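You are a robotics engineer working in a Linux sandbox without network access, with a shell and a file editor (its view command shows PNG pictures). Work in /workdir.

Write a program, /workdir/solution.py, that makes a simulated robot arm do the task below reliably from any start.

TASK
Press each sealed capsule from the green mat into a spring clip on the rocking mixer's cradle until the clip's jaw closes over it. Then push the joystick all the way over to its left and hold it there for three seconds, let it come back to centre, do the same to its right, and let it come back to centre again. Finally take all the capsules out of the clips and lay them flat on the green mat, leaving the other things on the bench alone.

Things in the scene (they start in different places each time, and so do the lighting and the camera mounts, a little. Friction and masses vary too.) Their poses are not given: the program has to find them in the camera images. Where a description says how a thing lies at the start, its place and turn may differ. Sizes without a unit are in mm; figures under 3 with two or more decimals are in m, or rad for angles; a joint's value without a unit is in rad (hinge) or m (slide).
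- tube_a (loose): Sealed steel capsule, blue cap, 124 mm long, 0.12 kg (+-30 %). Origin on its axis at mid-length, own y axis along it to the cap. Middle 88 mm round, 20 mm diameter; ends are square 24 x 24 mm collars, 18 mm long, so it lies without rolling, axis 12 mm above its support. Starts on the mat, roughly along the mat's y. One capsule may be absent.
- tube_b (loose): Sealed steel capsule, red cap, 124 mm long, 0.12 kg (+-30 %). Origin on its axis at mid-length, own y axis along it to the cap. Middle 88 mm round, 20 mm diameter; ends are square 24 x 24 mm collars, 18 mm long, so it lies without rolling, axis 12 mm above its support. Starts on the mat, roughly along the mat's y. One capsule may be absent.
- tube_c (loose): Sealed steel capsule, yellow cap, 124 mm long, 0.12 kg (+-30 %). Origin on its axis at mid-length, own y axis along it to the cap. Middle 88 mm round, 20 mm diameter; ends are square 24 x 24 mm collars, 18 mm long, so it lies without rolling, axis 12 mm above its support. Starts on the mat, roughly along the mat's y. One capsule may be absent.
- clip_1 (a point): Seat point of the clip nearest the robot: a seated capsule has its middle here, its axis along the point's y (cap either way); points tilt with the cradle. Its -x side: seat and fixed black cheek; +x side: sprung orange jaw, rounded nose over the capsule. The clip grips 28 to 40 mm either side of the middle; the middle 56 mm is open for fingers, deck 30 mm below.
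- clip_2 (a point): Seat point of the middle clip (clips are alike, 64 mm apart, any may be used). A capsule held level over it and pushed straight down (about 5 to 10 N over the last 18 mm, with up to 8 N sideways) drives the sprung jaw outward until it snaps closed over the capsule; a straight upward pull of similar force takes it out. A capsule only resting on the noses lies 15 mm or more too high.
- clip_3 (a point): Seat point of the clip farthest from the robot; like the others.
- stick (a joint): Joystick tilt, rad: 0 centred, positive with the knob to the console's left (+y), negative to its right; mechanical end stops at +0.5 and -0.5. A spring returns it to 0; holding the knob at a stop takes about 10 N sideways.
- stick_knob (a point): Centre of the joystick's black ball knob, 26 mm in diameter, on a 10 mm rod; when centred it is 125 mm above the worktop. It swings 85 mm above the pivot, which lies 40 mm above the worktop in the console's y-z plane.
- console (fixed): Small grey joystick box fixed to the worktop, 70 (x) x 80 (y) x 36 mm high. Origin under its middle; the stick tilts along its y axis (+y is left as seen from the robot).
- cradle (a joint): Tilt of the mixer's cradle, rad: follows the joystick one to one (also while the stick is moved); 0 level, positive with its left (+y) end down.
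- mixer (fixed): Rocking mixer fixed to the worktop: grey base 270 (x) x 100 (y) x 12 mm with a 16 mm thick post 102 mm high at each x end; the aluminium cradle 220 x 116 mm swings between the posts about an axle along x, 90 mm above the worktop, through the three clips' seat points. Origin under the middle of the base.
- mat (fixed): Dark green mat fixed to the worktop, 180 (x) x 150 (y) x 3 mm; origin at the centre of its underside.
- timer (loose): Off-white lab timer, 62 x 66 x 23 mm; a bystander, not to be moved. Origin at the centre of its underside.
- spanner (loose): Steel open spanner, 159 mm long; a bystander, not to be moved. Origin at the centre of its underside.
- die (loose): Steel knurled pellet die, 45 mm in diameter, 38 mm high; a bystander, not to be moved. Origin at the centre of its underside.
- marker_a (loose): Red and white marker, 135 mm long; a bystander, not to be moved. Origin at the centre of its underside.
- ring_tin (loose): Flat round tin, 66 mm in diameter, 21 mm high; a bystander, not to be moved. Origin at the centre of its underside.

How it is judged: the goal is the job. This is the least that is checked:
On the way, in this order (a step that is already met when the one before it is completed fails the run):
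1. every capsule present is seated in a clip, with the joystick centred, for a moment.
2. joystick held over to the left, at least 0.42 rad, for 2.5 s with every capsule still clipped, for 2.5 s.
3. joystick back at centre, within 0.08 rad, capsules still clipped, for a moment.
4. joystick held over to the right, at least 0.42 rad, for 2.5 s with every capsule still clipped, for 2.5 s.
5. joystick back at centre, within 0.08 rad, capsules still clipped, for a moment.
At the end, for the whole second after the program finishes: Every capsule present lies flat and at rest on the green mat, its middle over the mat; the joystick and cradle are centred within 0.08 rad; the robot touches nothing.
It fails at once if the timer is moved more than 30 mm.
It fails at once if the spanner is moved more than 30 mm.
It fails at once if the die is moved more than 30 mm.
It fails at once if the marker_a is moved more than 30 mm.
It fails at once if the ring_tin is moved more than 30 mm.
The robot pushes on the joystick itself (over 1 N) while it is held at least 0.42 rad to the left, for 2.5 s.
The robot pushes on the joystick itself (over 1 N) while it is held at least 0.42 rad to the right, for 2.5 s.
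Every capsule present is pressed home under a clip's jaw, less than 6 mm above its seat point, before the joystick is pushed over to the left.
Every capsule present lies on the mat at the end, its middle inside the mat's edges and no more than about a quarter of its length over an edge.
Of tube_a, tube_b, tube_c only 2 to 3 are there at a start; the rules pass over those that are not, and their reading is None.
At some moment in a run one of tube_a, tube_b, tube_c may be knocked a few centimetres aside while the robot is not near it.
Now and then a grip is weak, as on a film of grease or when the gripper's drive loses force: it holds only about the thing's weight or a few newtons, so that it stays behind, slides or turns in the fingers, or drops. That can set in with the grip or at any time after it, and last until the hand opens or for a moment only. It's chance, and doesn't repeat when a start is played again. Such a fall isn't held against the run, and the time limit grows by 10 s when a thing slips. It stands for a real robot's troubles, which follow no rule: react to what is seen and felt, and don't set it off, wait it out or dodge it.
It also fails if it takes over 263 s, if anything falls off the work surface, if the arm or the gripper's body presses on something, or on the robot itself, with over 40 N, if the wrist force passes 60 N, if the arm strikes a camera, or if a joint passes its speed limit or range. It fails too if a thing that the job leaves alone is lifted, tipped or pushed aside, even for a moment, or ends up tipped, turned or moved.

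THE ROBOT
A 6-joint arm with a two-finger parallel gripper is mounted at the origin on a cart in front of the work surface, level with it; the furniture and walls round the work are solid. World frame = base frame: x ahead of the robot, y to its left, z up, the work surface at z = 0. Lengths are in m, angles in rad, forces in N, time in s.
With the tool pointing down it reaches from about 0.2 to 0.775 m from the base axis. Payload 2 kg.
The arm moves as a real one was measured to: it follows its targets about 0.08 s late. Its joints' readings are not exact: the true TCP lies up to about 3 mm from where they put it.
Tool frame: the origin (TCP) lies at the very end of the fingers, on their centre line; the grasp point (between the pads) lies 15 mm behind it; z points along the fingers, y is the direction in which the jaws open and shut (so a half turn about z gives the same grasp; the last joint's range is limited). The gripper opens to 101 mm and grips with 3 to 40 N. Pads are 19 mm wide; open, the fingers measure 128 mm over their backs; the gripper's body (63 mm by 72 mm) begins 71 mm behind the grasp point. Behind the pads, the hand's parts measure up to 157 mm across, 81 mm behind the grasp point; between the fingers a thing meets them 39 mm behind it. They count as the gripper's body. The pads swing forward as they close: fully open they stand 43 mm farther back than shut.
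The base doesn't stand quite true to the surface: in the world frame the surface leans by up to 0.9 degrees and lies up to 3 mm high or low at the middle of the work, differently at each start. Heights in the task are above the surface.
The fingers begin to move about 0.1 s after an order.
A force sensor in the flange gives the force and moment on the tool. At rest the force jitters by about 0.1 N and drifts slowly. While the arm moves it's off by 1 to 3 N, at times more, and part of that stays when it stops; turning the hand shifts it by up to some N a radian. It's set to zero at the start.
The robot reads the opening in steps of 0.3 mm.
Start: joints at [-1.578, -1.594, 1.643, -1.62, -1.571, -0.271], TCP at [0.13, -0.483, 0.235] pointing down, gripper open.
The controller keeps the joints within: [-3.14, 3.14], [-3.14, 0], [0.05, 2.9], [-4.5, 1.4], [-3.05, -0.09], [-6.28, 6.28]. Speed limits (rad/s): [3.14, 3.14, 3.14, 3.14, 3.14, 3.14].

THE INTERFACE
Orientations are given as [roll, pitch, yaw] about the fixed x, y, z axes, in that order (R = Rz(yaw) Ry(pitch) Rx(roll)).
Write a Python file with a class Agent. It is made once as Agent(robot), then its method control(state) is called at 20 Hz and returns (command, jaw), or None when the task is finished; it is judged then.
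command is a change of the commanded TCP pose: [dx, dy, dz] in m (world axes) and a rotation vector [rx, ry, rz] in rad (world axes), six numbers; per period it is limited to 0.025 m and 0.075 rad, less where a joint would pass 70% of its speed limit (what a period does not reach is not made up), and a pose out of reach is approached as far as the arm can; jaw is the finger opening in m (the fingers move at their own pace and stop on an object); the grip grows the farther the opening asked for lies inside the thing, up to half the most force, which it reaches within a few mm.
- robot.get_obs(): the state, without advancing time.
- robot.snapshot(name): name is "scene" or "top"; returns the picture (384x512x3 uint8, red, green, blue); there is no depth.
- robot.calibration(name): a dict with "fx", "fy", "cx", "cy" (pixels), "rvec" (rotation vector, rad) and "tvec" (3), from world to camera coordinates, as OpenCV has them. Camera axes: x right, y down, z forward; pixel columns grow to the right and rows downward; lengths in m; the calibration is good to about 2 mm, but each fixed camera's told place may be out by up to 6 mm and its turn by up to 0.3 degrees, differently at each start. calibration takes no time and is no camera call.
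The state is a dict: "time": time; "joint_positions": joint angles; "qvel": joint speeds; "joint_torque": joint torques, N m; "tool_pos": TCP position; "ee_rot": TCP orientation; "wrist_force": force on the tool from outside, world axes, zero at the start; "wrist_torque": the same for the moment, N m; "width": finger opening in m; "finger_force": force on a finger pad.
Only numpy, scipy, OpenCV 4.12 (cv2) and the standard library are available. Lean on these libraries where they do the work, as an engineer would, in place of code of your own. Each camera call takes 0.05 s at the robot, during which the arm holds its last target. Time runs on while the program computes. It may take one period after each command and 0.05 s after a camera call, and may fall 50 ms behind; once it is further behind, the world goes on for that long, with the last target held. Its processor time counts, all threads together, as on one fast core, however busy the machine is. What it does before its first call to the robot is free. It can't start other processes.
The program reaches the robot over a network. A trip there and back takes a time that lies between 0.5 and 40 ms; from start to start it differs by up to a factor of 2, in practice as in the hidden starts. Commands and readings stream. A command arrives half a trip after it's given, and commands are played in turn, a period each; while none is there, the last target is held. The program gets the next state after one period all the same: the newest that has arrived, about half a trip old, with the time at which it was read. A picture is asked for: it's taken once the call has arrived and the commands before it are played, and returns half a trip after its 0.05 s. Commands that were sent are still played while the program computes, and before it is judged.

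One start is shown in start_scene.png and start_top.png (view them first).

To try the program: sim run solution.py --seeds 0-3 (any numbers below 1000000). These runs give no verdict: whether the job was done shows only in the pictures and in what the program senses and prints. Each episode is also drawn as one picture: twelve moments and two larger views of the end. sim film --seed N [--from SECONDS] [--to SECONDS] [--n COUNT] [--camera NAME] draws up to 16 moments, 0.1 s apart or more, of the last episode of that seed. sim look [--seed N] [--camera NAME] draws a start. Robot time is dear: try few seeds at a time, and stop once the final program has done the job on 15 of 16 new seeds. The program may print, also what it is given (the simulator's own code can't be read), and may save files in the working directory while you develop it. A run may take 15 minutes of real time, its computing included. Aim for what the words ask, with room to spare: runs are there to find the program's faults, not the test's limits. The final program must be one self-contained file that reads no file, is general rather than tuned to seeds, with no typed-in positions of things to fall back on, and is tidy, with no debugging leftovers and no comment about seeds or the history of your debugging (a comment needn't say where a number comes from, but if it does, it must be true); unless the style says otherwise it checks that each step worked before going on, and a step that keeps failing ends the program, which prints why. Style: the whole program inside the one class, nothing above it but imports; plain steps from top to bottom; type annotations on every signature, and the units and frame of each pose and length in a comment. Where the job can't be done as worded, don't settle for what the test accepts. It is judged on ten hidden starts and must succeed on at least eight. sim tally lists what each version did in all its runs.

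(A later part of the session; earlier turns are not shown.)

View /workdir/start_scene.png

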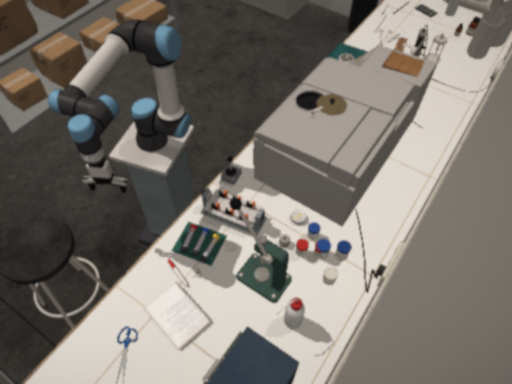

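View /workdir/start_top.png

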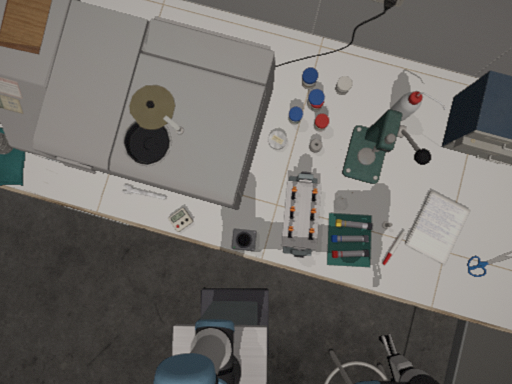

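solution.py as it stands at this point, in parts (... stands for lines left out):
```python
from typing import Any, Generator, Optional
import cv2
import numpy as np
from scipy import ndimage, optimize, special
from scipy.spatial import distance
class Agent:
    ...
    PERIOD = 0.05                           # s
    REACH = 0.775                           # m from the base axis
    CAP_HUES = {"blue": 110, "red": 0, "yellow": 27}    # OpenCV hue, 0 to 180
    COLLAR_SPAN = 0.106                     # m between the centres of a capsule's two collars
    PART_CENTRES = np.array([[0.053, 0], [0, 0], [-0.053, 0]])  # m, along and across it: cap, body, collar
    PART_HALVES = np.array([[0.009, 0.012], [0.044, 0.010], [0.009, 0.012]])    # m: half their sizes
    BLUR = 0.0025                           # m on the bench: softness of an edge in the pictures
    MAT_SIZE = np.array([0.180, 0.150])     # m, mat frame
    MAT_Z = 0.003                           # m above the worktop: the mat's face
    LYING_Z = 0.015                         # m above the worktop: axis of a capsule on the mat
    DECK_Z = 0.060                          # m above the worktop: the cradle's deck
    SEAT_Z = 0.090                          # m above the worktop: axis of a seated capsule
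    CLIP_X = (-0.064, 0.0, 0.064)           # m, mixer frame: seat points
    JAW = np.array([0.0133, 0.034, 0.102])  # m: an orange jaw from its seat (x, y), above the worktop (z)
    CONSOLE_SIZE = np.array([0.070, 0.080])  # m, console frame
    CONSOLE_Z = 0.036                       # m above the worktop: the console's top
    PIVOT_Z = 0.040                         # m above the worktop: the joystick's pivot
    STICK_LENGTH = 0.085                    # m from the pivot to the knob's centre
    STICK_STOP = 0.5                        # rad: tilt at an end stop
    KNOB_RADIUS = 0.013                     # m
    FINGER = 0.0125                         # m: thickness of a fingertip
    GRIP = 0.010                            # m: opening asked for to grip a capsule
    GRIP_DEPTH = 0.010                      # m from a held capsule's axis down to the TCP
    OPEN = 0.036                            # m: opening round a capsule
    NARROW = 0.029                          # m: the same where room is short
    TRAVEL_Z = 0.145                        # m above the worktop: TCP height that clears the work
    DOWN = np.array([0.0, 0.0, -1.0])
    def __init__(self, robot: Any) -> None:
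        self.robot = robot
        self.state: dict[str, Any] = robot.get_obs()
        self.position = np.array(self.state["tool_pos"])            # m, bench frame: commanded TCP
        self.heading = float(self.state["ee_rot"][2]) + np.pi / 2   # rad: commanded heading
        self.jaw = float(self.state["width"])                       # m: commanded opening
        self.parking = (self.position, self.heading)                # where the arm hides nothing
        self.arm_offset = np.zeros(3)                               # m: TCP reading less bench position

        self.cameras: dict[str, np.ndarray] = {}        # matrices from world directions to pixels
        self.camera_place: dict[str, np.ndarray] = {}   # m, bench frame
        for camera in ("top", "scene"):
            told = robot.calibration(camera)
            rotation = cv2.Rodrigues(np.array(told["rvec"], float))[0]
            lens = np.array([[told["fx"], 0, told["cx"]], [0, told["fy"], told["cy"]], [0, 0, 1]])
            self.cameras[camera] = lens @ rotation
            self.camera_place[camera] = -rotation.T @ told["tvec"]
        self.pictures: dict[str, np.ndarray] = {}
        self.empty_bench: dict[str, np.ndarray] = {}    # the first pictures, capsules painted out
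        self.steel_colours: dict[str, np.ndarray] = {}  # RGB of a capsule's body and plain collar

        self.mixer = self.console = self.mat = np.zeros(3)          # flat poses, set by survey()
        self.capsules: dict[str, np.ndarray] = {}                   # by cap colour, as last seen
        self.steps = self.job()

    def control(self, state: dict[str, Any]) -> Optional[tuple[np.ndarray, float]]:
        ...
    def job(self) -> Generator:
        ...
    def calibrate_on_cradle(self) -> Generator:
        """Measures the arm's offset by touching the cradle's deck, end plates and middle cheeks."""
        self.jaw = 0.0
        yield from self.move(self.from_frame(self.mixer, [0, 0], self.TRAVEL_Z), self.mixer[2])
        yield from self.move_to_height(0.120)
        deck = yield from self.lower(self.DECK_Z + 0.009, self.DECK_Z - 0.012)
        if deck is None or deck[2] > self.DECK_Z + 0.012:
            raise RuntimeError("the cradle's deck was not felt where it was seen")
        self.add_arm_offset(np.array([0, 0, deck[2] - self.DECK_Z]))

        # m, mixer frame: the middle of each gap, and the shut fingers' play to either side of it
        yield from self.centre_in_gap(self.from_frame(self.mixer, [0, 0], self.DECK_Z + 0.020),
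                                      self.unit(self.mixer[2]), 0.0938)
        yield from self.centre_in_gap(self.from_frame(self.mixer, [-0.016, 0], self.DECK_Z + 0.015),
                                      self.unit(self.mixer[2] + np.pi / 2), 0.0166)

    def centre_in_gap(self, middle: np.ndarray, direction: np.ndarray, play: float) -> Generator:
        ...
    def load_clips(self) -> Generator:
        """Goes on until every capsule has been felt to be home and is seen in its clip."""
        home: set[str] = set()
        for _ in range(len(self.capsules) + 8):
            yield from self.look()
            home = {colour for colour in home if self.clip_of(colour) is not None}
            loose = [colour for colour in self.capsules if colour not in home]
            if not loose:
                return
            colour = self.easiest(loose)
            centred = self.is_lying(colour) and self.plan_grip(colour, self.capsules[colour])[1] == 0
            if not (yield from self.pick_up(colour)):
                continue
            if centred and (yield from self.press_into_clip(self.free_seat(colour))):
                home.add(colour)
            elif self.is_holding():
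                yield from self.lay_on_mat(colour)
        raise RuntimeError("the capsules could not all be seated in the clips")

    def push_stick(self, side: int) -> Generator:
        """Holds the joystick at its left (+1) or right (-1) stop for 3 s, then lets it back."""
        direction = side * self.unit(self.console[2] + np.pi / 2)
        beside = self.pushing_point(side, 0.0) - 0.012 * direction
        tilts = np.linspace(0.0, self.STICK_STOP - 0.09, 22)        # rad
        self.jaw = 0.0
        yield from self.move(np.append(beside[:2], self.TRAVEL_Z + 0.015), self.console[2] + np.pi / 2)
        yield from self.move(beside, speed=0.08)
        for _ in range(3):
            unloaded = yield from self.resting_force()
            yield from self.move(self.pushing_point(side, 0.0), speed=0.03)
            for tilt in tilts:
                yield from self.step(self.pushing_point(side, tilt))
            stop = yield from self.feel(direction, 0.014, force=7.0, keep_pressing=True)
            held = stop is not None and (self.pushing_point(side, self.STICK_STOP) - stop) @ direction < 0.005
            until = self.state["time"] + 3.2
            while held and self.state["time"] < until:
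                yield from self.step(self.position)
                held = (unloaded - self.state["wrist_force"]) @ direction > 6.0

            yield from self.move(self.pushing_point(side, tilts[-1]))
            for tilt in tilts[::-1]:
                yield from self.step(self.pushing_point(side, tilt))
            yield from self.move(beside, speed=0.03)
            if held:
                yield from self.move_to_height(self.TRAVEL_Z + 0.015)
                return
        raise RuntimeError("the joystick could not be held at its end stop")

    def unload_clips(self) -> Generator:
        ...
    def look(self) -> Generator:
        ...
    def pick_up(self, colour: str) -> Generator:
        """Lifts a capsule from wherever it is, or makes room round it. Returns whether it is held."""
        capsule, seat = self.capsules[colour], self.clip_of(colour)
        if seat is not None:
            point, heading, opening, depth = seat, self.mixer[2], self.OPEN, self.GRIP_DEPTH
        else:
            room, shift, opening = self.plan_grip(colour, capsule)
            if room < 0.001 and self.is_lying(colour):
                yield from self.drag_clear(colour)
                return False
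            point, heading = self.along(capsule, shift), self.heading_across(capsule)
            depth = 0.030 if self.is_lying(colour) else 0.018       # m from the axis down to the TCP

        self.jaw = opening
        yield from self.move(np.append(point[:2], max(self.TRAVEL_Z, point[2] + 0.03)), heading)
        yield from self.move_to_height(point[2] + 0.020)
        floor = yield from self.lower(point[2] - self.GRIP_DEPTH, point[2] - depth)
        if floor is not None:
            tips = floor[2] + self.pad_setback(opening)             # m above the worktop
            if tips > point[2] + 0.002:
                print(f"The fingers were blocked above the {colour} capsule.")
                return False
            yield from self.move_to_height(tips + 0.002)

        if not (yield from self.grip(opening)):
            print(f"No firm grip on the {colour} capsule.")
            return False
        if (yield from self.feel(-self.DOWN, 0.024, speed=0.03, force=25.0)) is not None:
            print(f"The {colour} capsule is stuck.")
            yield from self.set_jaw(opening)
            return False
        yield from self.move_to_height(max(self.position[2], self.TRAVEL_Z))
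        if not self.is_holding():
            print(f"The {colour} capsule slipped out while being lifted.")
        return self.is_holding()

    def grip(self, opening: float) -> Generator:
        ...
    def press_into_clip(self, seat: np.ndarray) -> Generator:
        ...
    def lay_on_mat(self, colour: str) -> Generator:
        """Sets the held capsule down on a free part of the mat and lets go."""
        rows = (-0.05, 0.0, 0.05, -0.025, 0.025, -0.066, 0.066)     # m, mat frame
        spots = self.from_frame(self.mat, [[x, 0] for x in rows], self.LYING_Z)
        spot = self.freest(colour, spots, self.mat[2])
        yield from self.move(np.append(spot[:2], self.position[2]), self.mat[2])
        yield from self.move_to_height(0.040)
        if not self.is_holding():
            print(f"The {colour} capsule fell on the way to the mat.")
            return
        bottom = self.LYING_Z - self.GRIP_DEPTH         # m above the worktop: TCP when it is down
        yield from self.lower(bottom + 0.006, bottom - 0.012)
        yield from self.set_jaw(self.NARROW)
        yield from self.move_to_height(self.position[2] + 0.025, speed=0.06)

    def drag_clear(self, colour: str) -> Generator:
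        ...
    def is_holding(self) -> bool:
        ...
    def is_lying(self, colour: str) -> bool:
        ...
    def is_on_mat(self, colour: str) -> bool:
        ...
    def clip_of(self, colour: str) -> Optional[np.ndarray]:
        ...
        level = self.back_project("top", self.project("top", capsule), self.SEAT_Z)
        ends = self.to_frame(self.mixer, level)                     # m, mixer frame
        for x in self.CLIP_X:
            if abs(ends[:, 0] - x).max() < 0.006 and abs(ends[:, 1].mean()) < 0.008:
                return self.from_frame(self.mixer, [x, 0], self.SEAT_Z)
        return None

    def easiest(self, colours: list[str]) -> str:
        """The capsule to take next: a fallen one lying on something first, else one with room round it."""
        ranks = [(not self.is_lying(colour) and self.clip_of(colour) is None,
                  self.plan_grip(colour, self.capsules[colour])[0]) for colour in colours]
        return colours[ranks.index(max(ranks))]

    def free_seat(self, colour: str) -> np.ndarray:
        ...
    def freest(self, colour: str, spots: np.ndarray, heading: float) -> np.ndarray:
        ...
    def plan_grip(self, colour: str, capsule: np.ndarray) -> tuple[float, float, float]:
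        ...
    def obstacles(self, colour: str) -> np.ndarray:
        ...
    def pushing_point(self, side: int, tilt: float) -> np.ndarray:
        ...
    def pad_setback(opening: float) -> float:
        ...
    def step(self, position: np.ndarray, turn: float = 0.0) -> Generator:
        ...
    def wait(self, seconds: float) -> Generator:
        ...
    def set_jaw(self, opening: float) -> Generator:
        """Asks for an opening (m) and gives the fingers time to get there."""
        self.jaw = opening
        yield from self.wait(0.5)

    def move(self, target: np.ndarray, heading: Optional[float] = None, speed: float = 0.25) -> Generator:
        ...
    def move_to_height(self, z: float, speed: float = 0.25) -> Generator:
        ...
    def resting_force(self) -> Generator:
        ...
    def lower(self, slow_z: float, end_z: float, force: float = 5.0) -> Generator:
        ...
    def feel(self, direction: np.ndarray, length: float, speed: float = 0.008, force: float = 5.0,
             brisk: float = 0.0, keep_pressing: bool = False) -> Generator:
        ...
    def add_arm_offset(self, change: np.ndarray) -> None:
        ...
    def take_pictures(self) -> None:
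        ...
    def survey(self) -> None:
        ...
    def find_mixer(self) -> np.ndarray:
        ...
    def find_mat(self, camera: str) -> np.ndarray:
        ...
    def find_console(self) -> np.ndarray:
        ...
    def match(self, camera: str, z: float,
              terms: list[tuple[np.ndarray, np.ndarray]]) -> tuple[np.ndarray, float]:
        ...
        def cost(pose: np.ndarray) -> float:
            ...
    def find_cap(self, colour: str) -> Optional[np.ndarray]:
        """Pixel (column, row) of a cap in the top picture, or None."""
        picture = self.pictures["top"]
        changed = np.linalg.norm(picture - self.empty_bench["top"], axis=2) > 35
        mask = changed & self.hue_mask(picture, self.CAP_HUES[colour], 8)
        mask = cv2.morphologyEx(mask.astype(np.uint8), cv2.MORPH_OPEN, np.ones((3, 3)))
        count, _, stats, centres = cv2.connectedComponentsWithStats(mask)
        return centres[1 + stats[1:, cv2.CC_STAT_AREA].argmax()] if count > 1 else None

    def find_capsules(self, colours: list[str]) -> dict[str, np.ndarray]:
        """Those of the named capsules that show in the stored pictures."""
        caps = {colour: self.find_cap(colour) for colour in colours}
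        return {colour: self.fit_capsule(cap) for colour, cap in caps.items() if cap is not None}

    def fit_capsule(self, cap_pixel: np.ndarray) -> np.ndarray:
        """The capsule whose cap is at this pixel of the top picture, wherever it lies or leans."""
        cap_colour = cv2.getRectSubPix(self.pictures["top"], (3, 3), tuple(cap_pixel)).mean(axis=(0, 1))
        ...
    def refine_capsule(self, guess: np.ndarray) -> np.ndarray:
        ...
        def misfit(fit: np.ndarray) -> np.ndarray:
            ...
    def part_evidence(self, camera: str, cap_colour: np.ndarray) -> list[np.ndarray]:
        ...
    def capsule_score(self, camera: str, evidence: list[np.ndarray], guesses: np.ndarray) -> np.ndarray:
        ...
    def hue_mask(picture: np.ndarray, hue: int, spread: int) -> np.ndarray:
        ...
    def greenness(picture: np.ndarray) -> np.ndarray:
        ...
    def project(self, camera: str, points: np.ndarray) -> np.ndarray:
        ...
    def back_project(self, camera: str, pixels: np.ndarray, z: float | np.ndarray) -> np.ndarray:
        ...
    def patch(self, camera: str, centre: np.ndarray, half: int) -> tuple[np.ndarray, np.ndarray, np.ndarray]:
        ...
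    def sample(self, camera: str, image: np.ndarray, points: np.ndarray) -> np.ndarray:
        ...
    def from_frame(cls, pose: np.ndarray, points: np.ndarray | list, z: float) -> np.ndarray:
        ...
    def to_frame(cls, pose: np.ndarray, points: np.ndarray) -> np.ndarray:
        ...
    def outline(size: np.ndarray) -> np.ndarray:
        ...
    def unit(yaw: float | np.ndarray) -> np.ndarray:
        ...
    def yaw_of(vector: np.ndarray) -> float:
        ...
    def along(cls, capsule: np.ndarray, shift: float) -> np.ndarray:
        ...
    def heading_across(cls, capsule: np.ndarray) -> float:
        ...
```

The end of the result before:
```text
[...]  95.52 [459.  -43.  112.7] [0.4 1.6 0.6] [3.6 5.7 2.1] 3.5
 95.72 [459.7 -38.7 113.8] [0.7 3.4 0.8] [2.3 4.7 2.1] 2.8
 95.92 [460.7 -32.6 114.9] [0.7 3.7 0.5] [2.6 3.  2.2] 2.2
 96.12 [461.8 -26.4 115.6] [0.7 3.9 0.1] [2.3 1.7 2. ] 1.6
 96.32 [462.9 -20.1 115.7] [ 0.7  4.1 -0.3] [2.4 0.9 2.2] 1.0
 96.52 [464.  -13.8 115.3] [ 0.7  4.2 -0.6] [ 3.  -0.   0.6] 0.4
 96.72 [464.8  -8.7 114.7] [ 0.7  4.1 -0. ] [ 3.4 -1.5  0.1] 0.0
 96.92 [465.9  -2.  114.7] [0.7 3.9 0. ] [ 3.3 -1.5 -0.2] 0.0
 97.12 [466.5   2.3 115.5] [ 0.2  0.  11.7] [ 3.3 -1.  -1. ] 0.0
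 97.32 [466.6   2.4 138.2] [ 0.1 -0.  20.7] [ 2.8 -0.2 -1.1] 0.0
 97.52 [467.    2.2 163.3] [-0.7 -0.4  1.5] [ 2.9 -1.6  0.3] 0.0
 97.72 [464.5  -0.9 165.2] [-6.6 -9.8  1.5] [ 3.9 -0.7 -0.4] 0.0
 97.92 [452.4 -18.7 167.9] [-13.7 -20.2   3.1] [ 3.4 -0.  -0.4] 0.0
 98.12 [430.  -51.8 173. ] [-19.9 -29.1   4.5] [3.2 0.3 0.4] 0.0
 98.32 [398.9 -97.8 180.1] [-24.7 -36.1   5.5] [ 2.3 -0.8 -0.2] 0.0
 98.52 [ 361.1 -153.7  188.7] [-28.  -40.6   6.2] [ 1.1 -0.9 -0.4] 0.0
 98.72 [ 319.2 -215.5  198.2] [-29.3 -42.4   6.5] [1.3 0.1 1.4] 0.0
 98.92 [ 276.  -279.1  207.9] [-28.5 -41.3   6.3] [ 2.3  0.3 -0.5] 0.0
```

```bash
cd /workdir; sim film --seed 3 --from 19 --to 34 --n 16 --camera top; cat > lk.py <<'E'
import pickle,sys,cv2,numpy as np
c,l,L=pickle.load(open('data/run_%s.pkl'%sys.argv[1],'rb'))
T=[np.hstack([cv2.resize(l[int(i)][cam][y0:y1,x0:x1,::-1],None,fx=4,fy=4,interpolation=cv2.INTER_CUBIC) for cam,(x0,x1,y0,y1) in (('top',(240,410,140,280)),('scene',(160,300,150,290)))]) for i in sys.argv[2:]]
cv2.imwrite('pics/l.png',np.vstack(T))
E
python3 lk.py 1275010 2 3; ls pics
```

View /workdir/pics/l.png

View /workdir/pics/part_1_4.png

View /workdir/pics/part_2_3.png

```text
picture: /workdir/pics/part_2_3.png
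a.png
film_13_2.png
film_13_3.png
film_13_4.png
film_13_5.png
film_9_0.png
l.png
look_1.png
part_0_4.png
part_1_4.png
part_2_3.png
r.png
scene.png
t.png
top.png
z.png
z2.png
```

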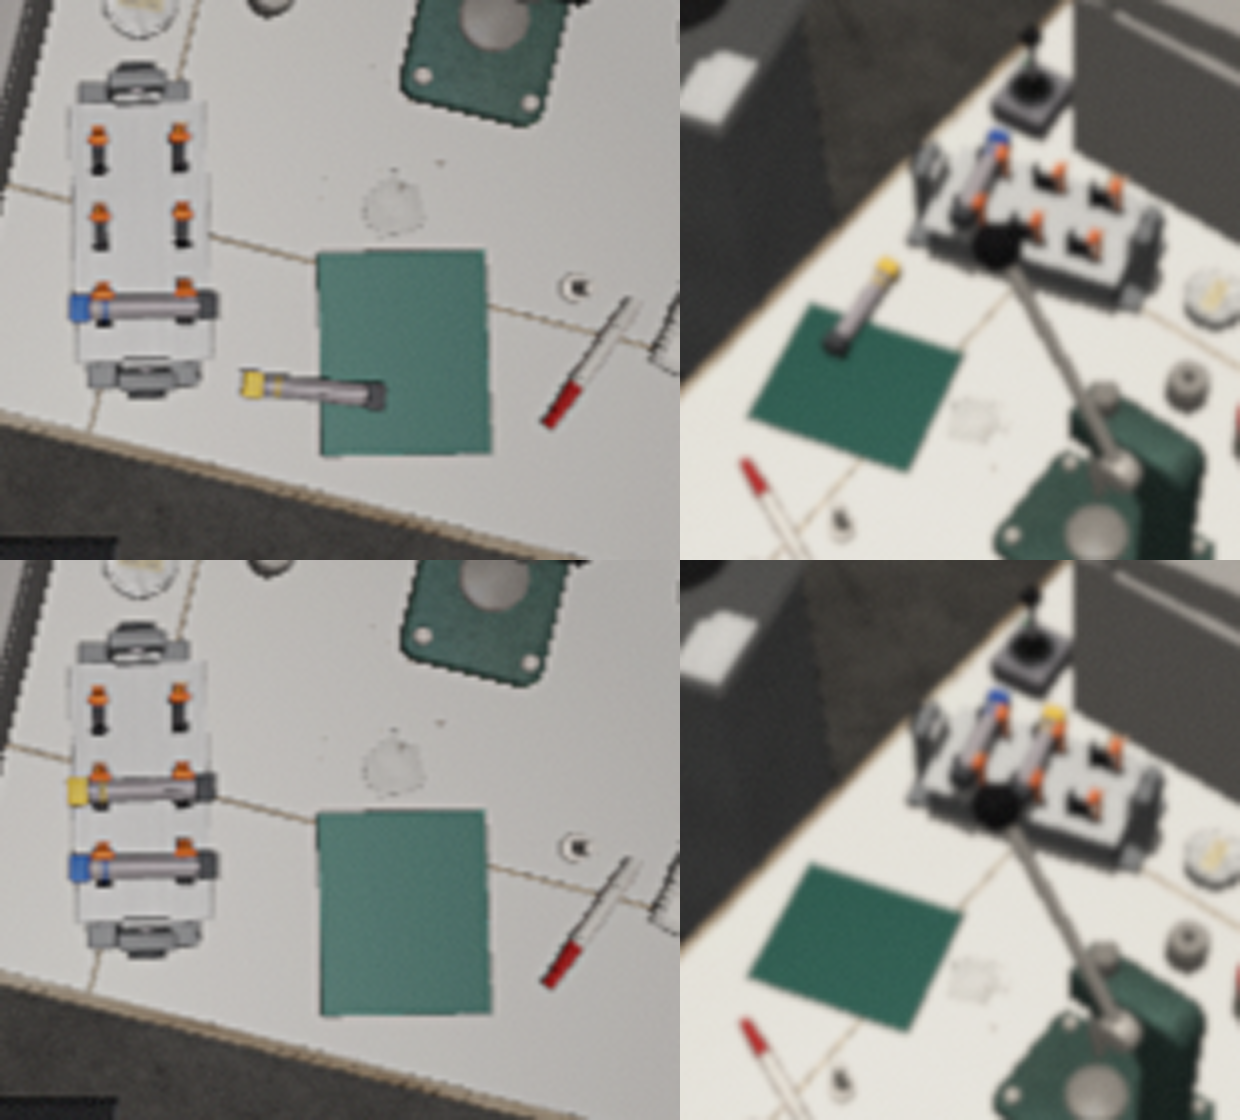

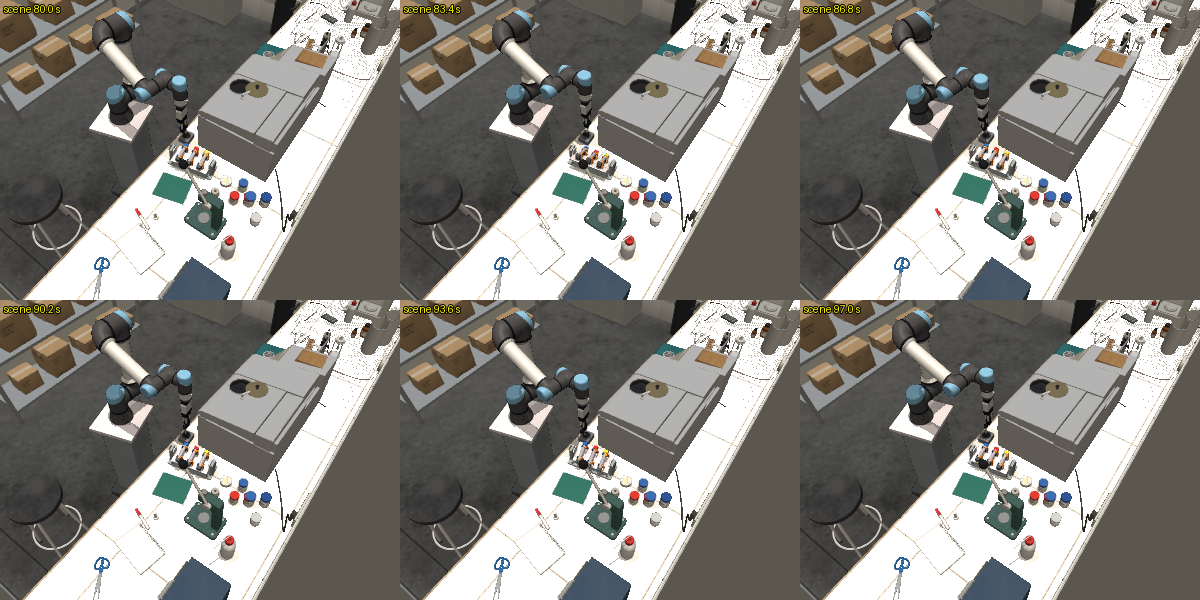

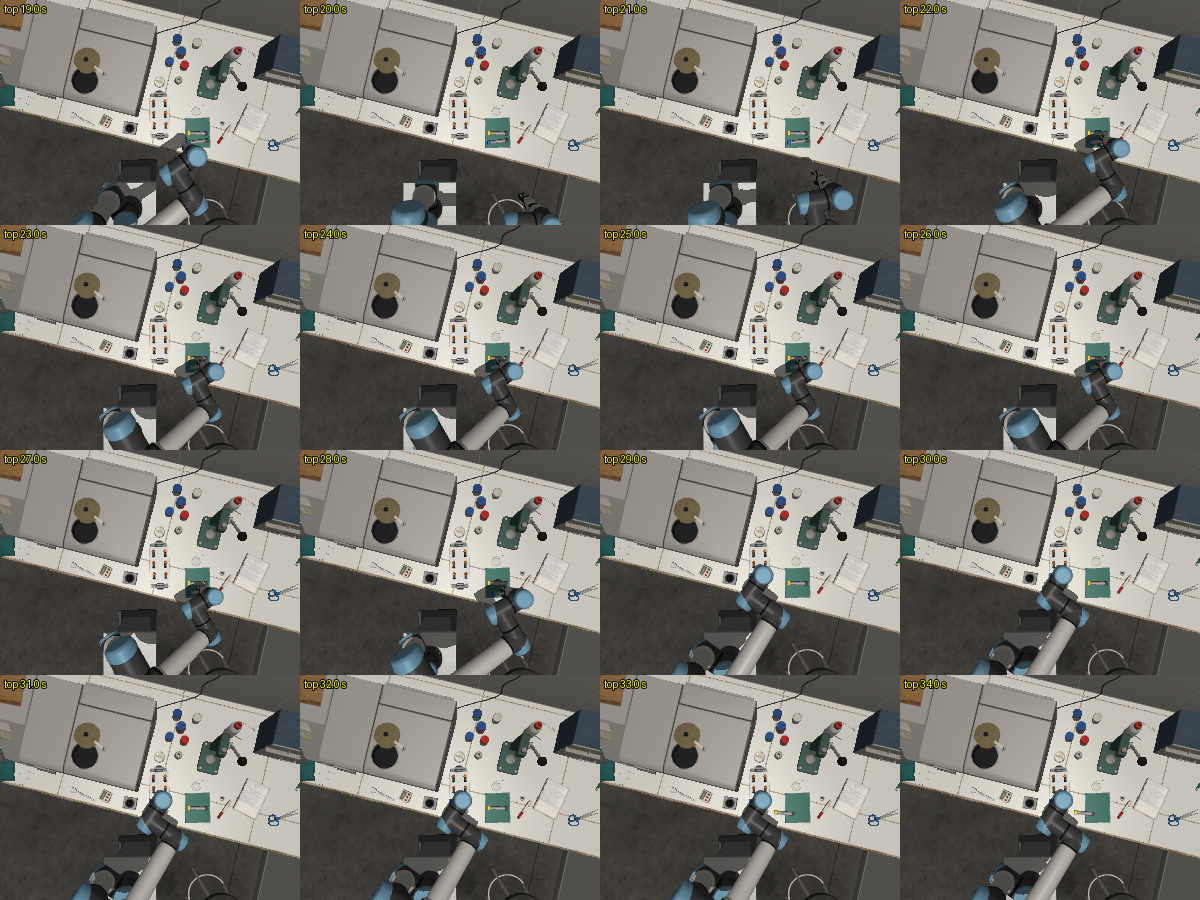

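```bash
cd /workdir; python3 - <<'E'
def rep(s,a,b):
    assert s.count(a)==1,a
    return s.replace(a,b)
s=open('solution.py').read()
s=rep(s,'''        self.jaw = 0.0
        yield from self.move(np.append(beside''','''        expected = self.pushing_point(side, self.STICK_STOP)
        onward = expected - self.pushing_point(side, self.STICK_STOP - 0.01)
        onward /= np.linalg.norm(onward)
        self.jaw = 0.0
        yield from self.move(np.append(beside''')
s=rep(s,'''self.feel(direction, 0.014, force=7.0, keep_pressing=True)
            held = stop is not None and (self.pushing_point(side, self.STICK_STOP) - stop) @ direction < 0.005''','''self.feel(onward, 0.016, force=10.0, keep_pressing=True)
            held = stop is not None and (expected - stop) @ direction < 0.004''')
s=rep(s,'''            centred = self.is_lying(colour) and self.plan_grip(colour, self.capsules[colour])[1] == 0
            if not (yield from self.pick_up(colour)):
                continue
            if centred and (yield''','''            if not (yield from self.pick_up(colour)):
                continue
            # Only a level capsule held by its middle fits a clip; any other goes by way of the mat.
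            centred = self.is_lying(colour) and np.linalg.norm(self.held_offset) < 0.002
            if centred and not self.way_out(colour).any() and (yield''')
s=rep(s,'''            if centred and not self.way_out(colour).any() and (yield from self.press_into_clip(self.free_seat(colour))):''','''            seen_whole = not self.way_out(colour).any()
            if centred and seen_whole and (yield from self.press_into_clip(self.free_seat(colour))):''')
s=rep(s,'''        self.steps = self.job()''','''        self.held_offset = np.zeros(2)      # m, along and across the heading: a held capsule's middle
        self.steps = self.job()''')
s=rep(s,'''        self.jaw = opening
        yield from self.move(np.append(point''','''        self.held_offset = self.to_frame(np.append(point[:2], heading), capsule.mean(axis=0)) * [0, 1]
        self.jaw = opening
        yield from self.move(np.append(point''')
s=rep(s,'''self.feel(-self.DOWN, 0.024, speed''','''self.feel(-self.DOWN, 0.020, speed''')
s=rep(s,'''            return False
        yield from self.move_to_height(max(self.position[2], self.TRAVEL_Z))''','''            return False
        yield from self.move(self.position + self.way_out(colour), speed=0.04)
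        yield from self.move_to_height(max(self.position[2], self.TRAVEL_Z))''')
s=rep(s,'''        yield from self.move(np.append(spot[:2], self.position[2]), self.mat[2])
        yield from self.move_to_height(0.040)''','''        above = self.from_frame(np.append(spot[:2], self.mat[2]), -self.held_offset, self.position[2])
        yield from self.move(above, self.mat[2])
        yield from self.move_to_height(0.060)           # clear even if it has turned in the fingers''')
s=rep(s,'''    def easiest(''','''    def way_out(self, colour: str) -> np.ndarray:
        """The level shift (m) that takes a lying capsule from under the cradle's edge; zero if it is clear."""
        x, y = self.to_frame(self.mixer, np.linspace(*self.capsules[colour], 8)).T      # m, mixer frame
        under = (0.078 - abs(y)).max(initial=0.0, where=abs(x) < 0.125) * self.is_lying(colour)
        return under * np.sign(y.mean()) * self.unit(self.mixer[2] + np.pi / 2)

    def easiest(''')
s=rep(s,s[s.index('        """Pixel (column, row) of a cap'):s.index("    def find_capsules")],'''        """Pixel (column, row) of a cap in the top picture, or None.

        A cap hidden from above lies under the cradle's edge, where the scene camera sees it.
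        """
        for camera, picture in self.pictures.items():
            changed = np.linalg.norm(picture - self.empty_bench[camera], axis=2) > 35
            mask = changed & self.hue_mask(picture, self.CAP_HUES[colour], 8)
            mask = cv2.morphologyEx(mask.astype(np.uint8), cv2.MORPH_OPEN, np.ones((3, 3)))
            _, _, stats, centres = cv2.connectedComponentsWithStats(mask)
            points = self.back_project(camera, centres[1:], self.LYING_Z)
            nearby = distance.cdist(points[:, :2], [self.mat[:2], self.mixer[:2]]).min(axis=1) < 0.26
            if nearby.any():
                return self.project("top", points[(stats[1:, cv2.CC_STAT_AREA] * nearby).argmax()])
        return None

''')
open('solution.py','w').write(s)
E
cat > parts/inj.py <<'E'

Dbg=Agent
class Agent(Dbg):
    PLAN=PLANS
    def __init__(s,r):
        super().__init__(r); s.plan=dict(s.PLAN.get(s.id,{})); s.n=0; s.np=0
    def move(s,t,h=None,speed=.25):
        fr=None
        if s.is_holding() and np.linalg.norm((t-s.position)[:2])>.1:
            s.n+=1; fr=s.plan.get(s.n)
        p0=s.position
        for c in super().move(t,h,speed):
            if fr is not None and np.linalg.norm(s.position-p0)>=fr*np.linalg.norm(t-p0):
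                s.line+=' DROP'; fr=None; s.drop=8
            yield c
    def lower(s,a,b,force=5.):
        if force==18 and s.plan.pop('nose',0):
            s.line+=' NOSE'; yield from super().lower(.1,.101); return None
        return (yield from super().lower(a,b,force))
    def control(s,st):
        r=super().control(st)
        if r and getattr(s,'drop',0): s.drop-=1; return r[0],.026
        return r
    def push_stick(s,side):
        if s.plan.get('stick'): yield from super().push_stick(side)
    def load_clips(s):
        if s.plan.get('crowd'):
            a,b=sorted(s.capsules.values(),key=lambda c:c[0,0])[:2]; d=s.unit(s.heading_across(b)); m=a.mean(0)
            yield from s.move_to_height(.145); yield from s.move(m-.032*d+[0,0,.13],s.heading_across(b)); yield from s.move_to_height(.011,.06)
            yield from s.feel(d,(b.mean(0)-m)@d-.024+.012,.02,15)
        yield from super().load_clips()
    def unload_clips(s):
        if s.plan.get('unload'): yield from super().unload_clips()
E
(cat solution.py parts/dbg.py; echo "PLANS={'1166151':{'crowd':1,'stick':1},'1243992':{1:.3,3:.6,5:.8},'1258436':{'nose':1,3:.02,5:.15,'unload':1}}"; cat parts/inj.py) > inj.py; sim run inj.py --seeds 2,4,5
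```

```text
seed 2: ran (97.11 s, 1.61 s of it while the program computed)
  peaks (forces smoothed over 0.04 s; joint_speed as a share of its limit): {'wrist_N': 23.38, 'joint_speed': 0.5}
  printed:
    t0 | r mat 18.5,-1.1 a-11 L109 z15/15 | y mat -52.4,1.8 a4 L109 z15/15
           z59.6 [-99.4   0. ] [88.2  0. ] [-16.  -19.2] [-16.1  14.2] -
    t27 | r mat 5.0,-4.8 a-24 L125 z15/15 | y mat -4.2,-10.8 a-10 L110 z15/15
    Making room round the yellow capsule.
           z23.1
    t37 | r mat 21.6,-1.3 a-10 L109 z15/15 | y mat -35.3,-4.7 a-11 L109 z15/15
           z-2.7 - z79.2 z99.0
    t56 | r MIX -63.6,-0.1 a-0 L107 z100/92 | y mat -78.9,34.9 a-22 L111 z15/15
           z-3.1 - z80.6 z99.4
    t74 | r MIX -63.6,-0.1 a-0 L107 z100/92 | y MIX 0.2,0.0 a-0 L106 z96/96
    Done: 2 capsules mixed and back on the mat.
     z105.9 z105.2 | id 1166151 off [-5.8 -2.1 -0.4]
seed 4: ran (166.11 s, 3.32 s of it while the program computed)
  peaks (forces smoothed over 0.04 s; joint_speed as a share of its limit): {'wrist_N': 26.02, 'joint_speed': 0.36}
  printed:
    t0 | b mat 5.7,8.9 a-2 L107 z15/15 | r mat 54.9,8.9 a2 L107 z15/15 | y mat -53.1,5.0 a-5 L106 z15/15
           z64.7 [-89.   0.] [98.6  0. ] [-16.1 -19.8] [-16.1  13.7]
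    t20 | b mat 5.7,8.9 a-2 L107 z15/15 | r mat 54.9,8.9 a2 L107 z15/15 | y mat -53.1,5.0 a-5 L106 z15/15
    A capsule fell on the way to its clip.
           z0.0 - DROP [weak=True t27.7 w22.7 f0.0]
    t31 | b mat 20.9,106.1 a-93 L106 z15/15 | r mat 52.8,-0.1 a2 L108 z15/15 | y mat -53.1,5.0 a-5 L106 z15/15
           [weak=False t30.8 w9.9 f0.0] z-0.1 - z79.6 z99.1
    t50 | b mat 20.9,106.2 a-93 L106 z15/15 | r MIX 63.5,-0.2 a0 L106 z92/84 | y mat -53.1,5.0 a-5 L106 z15/15
    A capsule fell on the way to its clip.
           z0.4 - DROP [weak=True t58.3 w22.7 f0.0]
    t61 | b mat 20.1,105.7 a-91 L107 z15/15 | r MIX 63.4,-0.2 a-0 L106 z92/84 | y MIX -66.5,-36.4 a3 L107 z88/88
           [weak=False t61.3 w9.9 f0.0] - - z2.9
    t78 | b mat 21.0,106.2 a-93 L106 z15/15 | r MIX 63.5,-0.2 a0 L106 z92/84 | y mat -46.9,1.2 a0 L106 z15/15
    A capsule would not enter its clip.
           z0.4 - DROP [weak=True t85.8 w22.7 f0.0] z105.1 [weak=False t87.8 w10.2 f14.4] [weak=True t87.9 w10.2 f4.2]
    t91 | b mat 22.1,107.1 a-94 L105 z15/15 | r MIX 63.6,-0.1 a0 L106 z92/84 | y MIX -66.6,-10.9 a2 L112 z104/80
    The yellow capsule slipped out while being lifted.
           [weak=False t91.0 w9.9 f0.0] - - [weak=True t98.1 w11.4 f4.2]
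    t101 | b mat 22.1,107.1 a-94 L105 z15/15 | r MIX 63.6,-0.2 a0 L106 z92/84 | y MIX -66.6,-10.9 a2 L112 z104/80
           [weak=False t100.6 w9.9 f0.0] - - z3.1
    t117 | b mat 20.9,106.2 a-93 L106 z15/15 | r MIX 63.5,-0.2 a0 L106 z92/84 | y mat -53.3,1.4 a0 L106 z15/15
           z0.4 - z80.0 z99.6
    t136 | b mat 21.9,107.8 a-96 L105 z15/15 | r MIX 63.5,-0.2 a0 L106 z92/84 | y MIX -64.0,-1.3 a-1 L109 z100/92
    Making room round the blue capsule.
           z22.3
    t147 | b mat 17.9,89.3 a-90 L106 z15/15 | r MIX 64.1,-0.2 a-0 L106 z92/84 | y MIX -63.8,-0.0 a-1 L106 z100/88
    Making room round the blue capsule.
           z22.3
    t157 | b mat 18.0,78.8 a-89 L107 z15/15 | r MIX 64.0,-0.2 a-0 L106 z92/84 | y MIX -63.8,-0.1 a-1 L106 z100/88
    Making room round the blue capsule.
    Stopped: the capsules could not all be seated in the clips.
     z24.8 | id 1243992 off [ 4.5 -3.4  4.7]
seed 5: ran (140.54 s, 2.28 s of it while the program computed)
  peaks (forces smoothed over 0.04 s; joint_speed as a share of its limit): {'wrist_N': 19.3, 'joint_speed': 0.48}
  printed:
    t0 | r mat -52.4,10.3 a-6 L107 z15/15 | y mat -1.2,-1.9 a-6 L105 z15/15
           z59.8 [-93.9   0. ] [93.9 -0. ] [-16.  -18.6] [-16.1  14.8]
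    t21 | r mat -52.4,10.3 a-6 L107 z15/15 | y mat -1.2,-1.9 a-6 L105 z15/15
           z-3.1 - NOSE - z99.2
    t38 | r MIX -63.3,-0.8 a-0 L106 z104/88 | y mat -1.2,-1.9 a-6 L105 z15/15
           z-2.9 - z79.6 z99.4
    t57 | r MIX -63.3,-0.8 a-0 L106 z104/88 | y MIX 0.7,-1.2 a-0 L106 z92/88
    t57 | r MIX -63.3,-0.8 a-0 L106 z104/88 | y MIX 0.7,-1.2 a-0 L106 z92/88
    The red capsule fell on the way to the mat.
           - - DROP [weak=True t64.1 w22.7 f0.0]
    t68 | r MIX -65.4,-21.7 a0 L108 z72/92 | y MIX 0.7,-1.1 a-0 L106 z92/88
    No firm grip on the red capsule.
           [weak=False t67.7 w9.9 f0.0] -
    t78 | r MIX -64.8,-22.8 a2 L106 z72/92 | y MIX 0.7,-1.1 a-0 L106 z92/88
           - - z0.1
    t96 | r mat -51.0,2.1 a-0 L107 z15/15 | y MIX 0.7,-1.2 a-0 L106 z92/88
    The yellow capsule fell on the way to the mat.
           - - DROP [weak=True t102.9 w20.7 f0.0]
    t107 | r mat -51.0,2.1 a-0 L107 z15/15 | y MIX 26.3,-70.6 a-34 L106 z88/12
           [weak=False t106.5 w9.9 f0.0] - - z12.1
    t122 | r mat -51.0,2.1 a-0 L107 z15/15 | y mat -0.6,13.6 a-0 L108 z15/15
           z-2.8 - z3.3
    t139 | r mat -51.0,2.1 a-0 L107 z15/15 | y mat -0.5,-1.2 a-0 L106 z15/15
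    Done: 2 capsules mixed and back on the mat.
     | id 1258436 off [-0.1 -1.9 -0.2]
seed 2 drawn, picture: /workdir/pics/film_16_2.png
seed 4 drawn, picture: /workdir/pics/film_16_4.png
seed 5 drawn, picture: /workdir/pics/film_16_5.png
3 run
```

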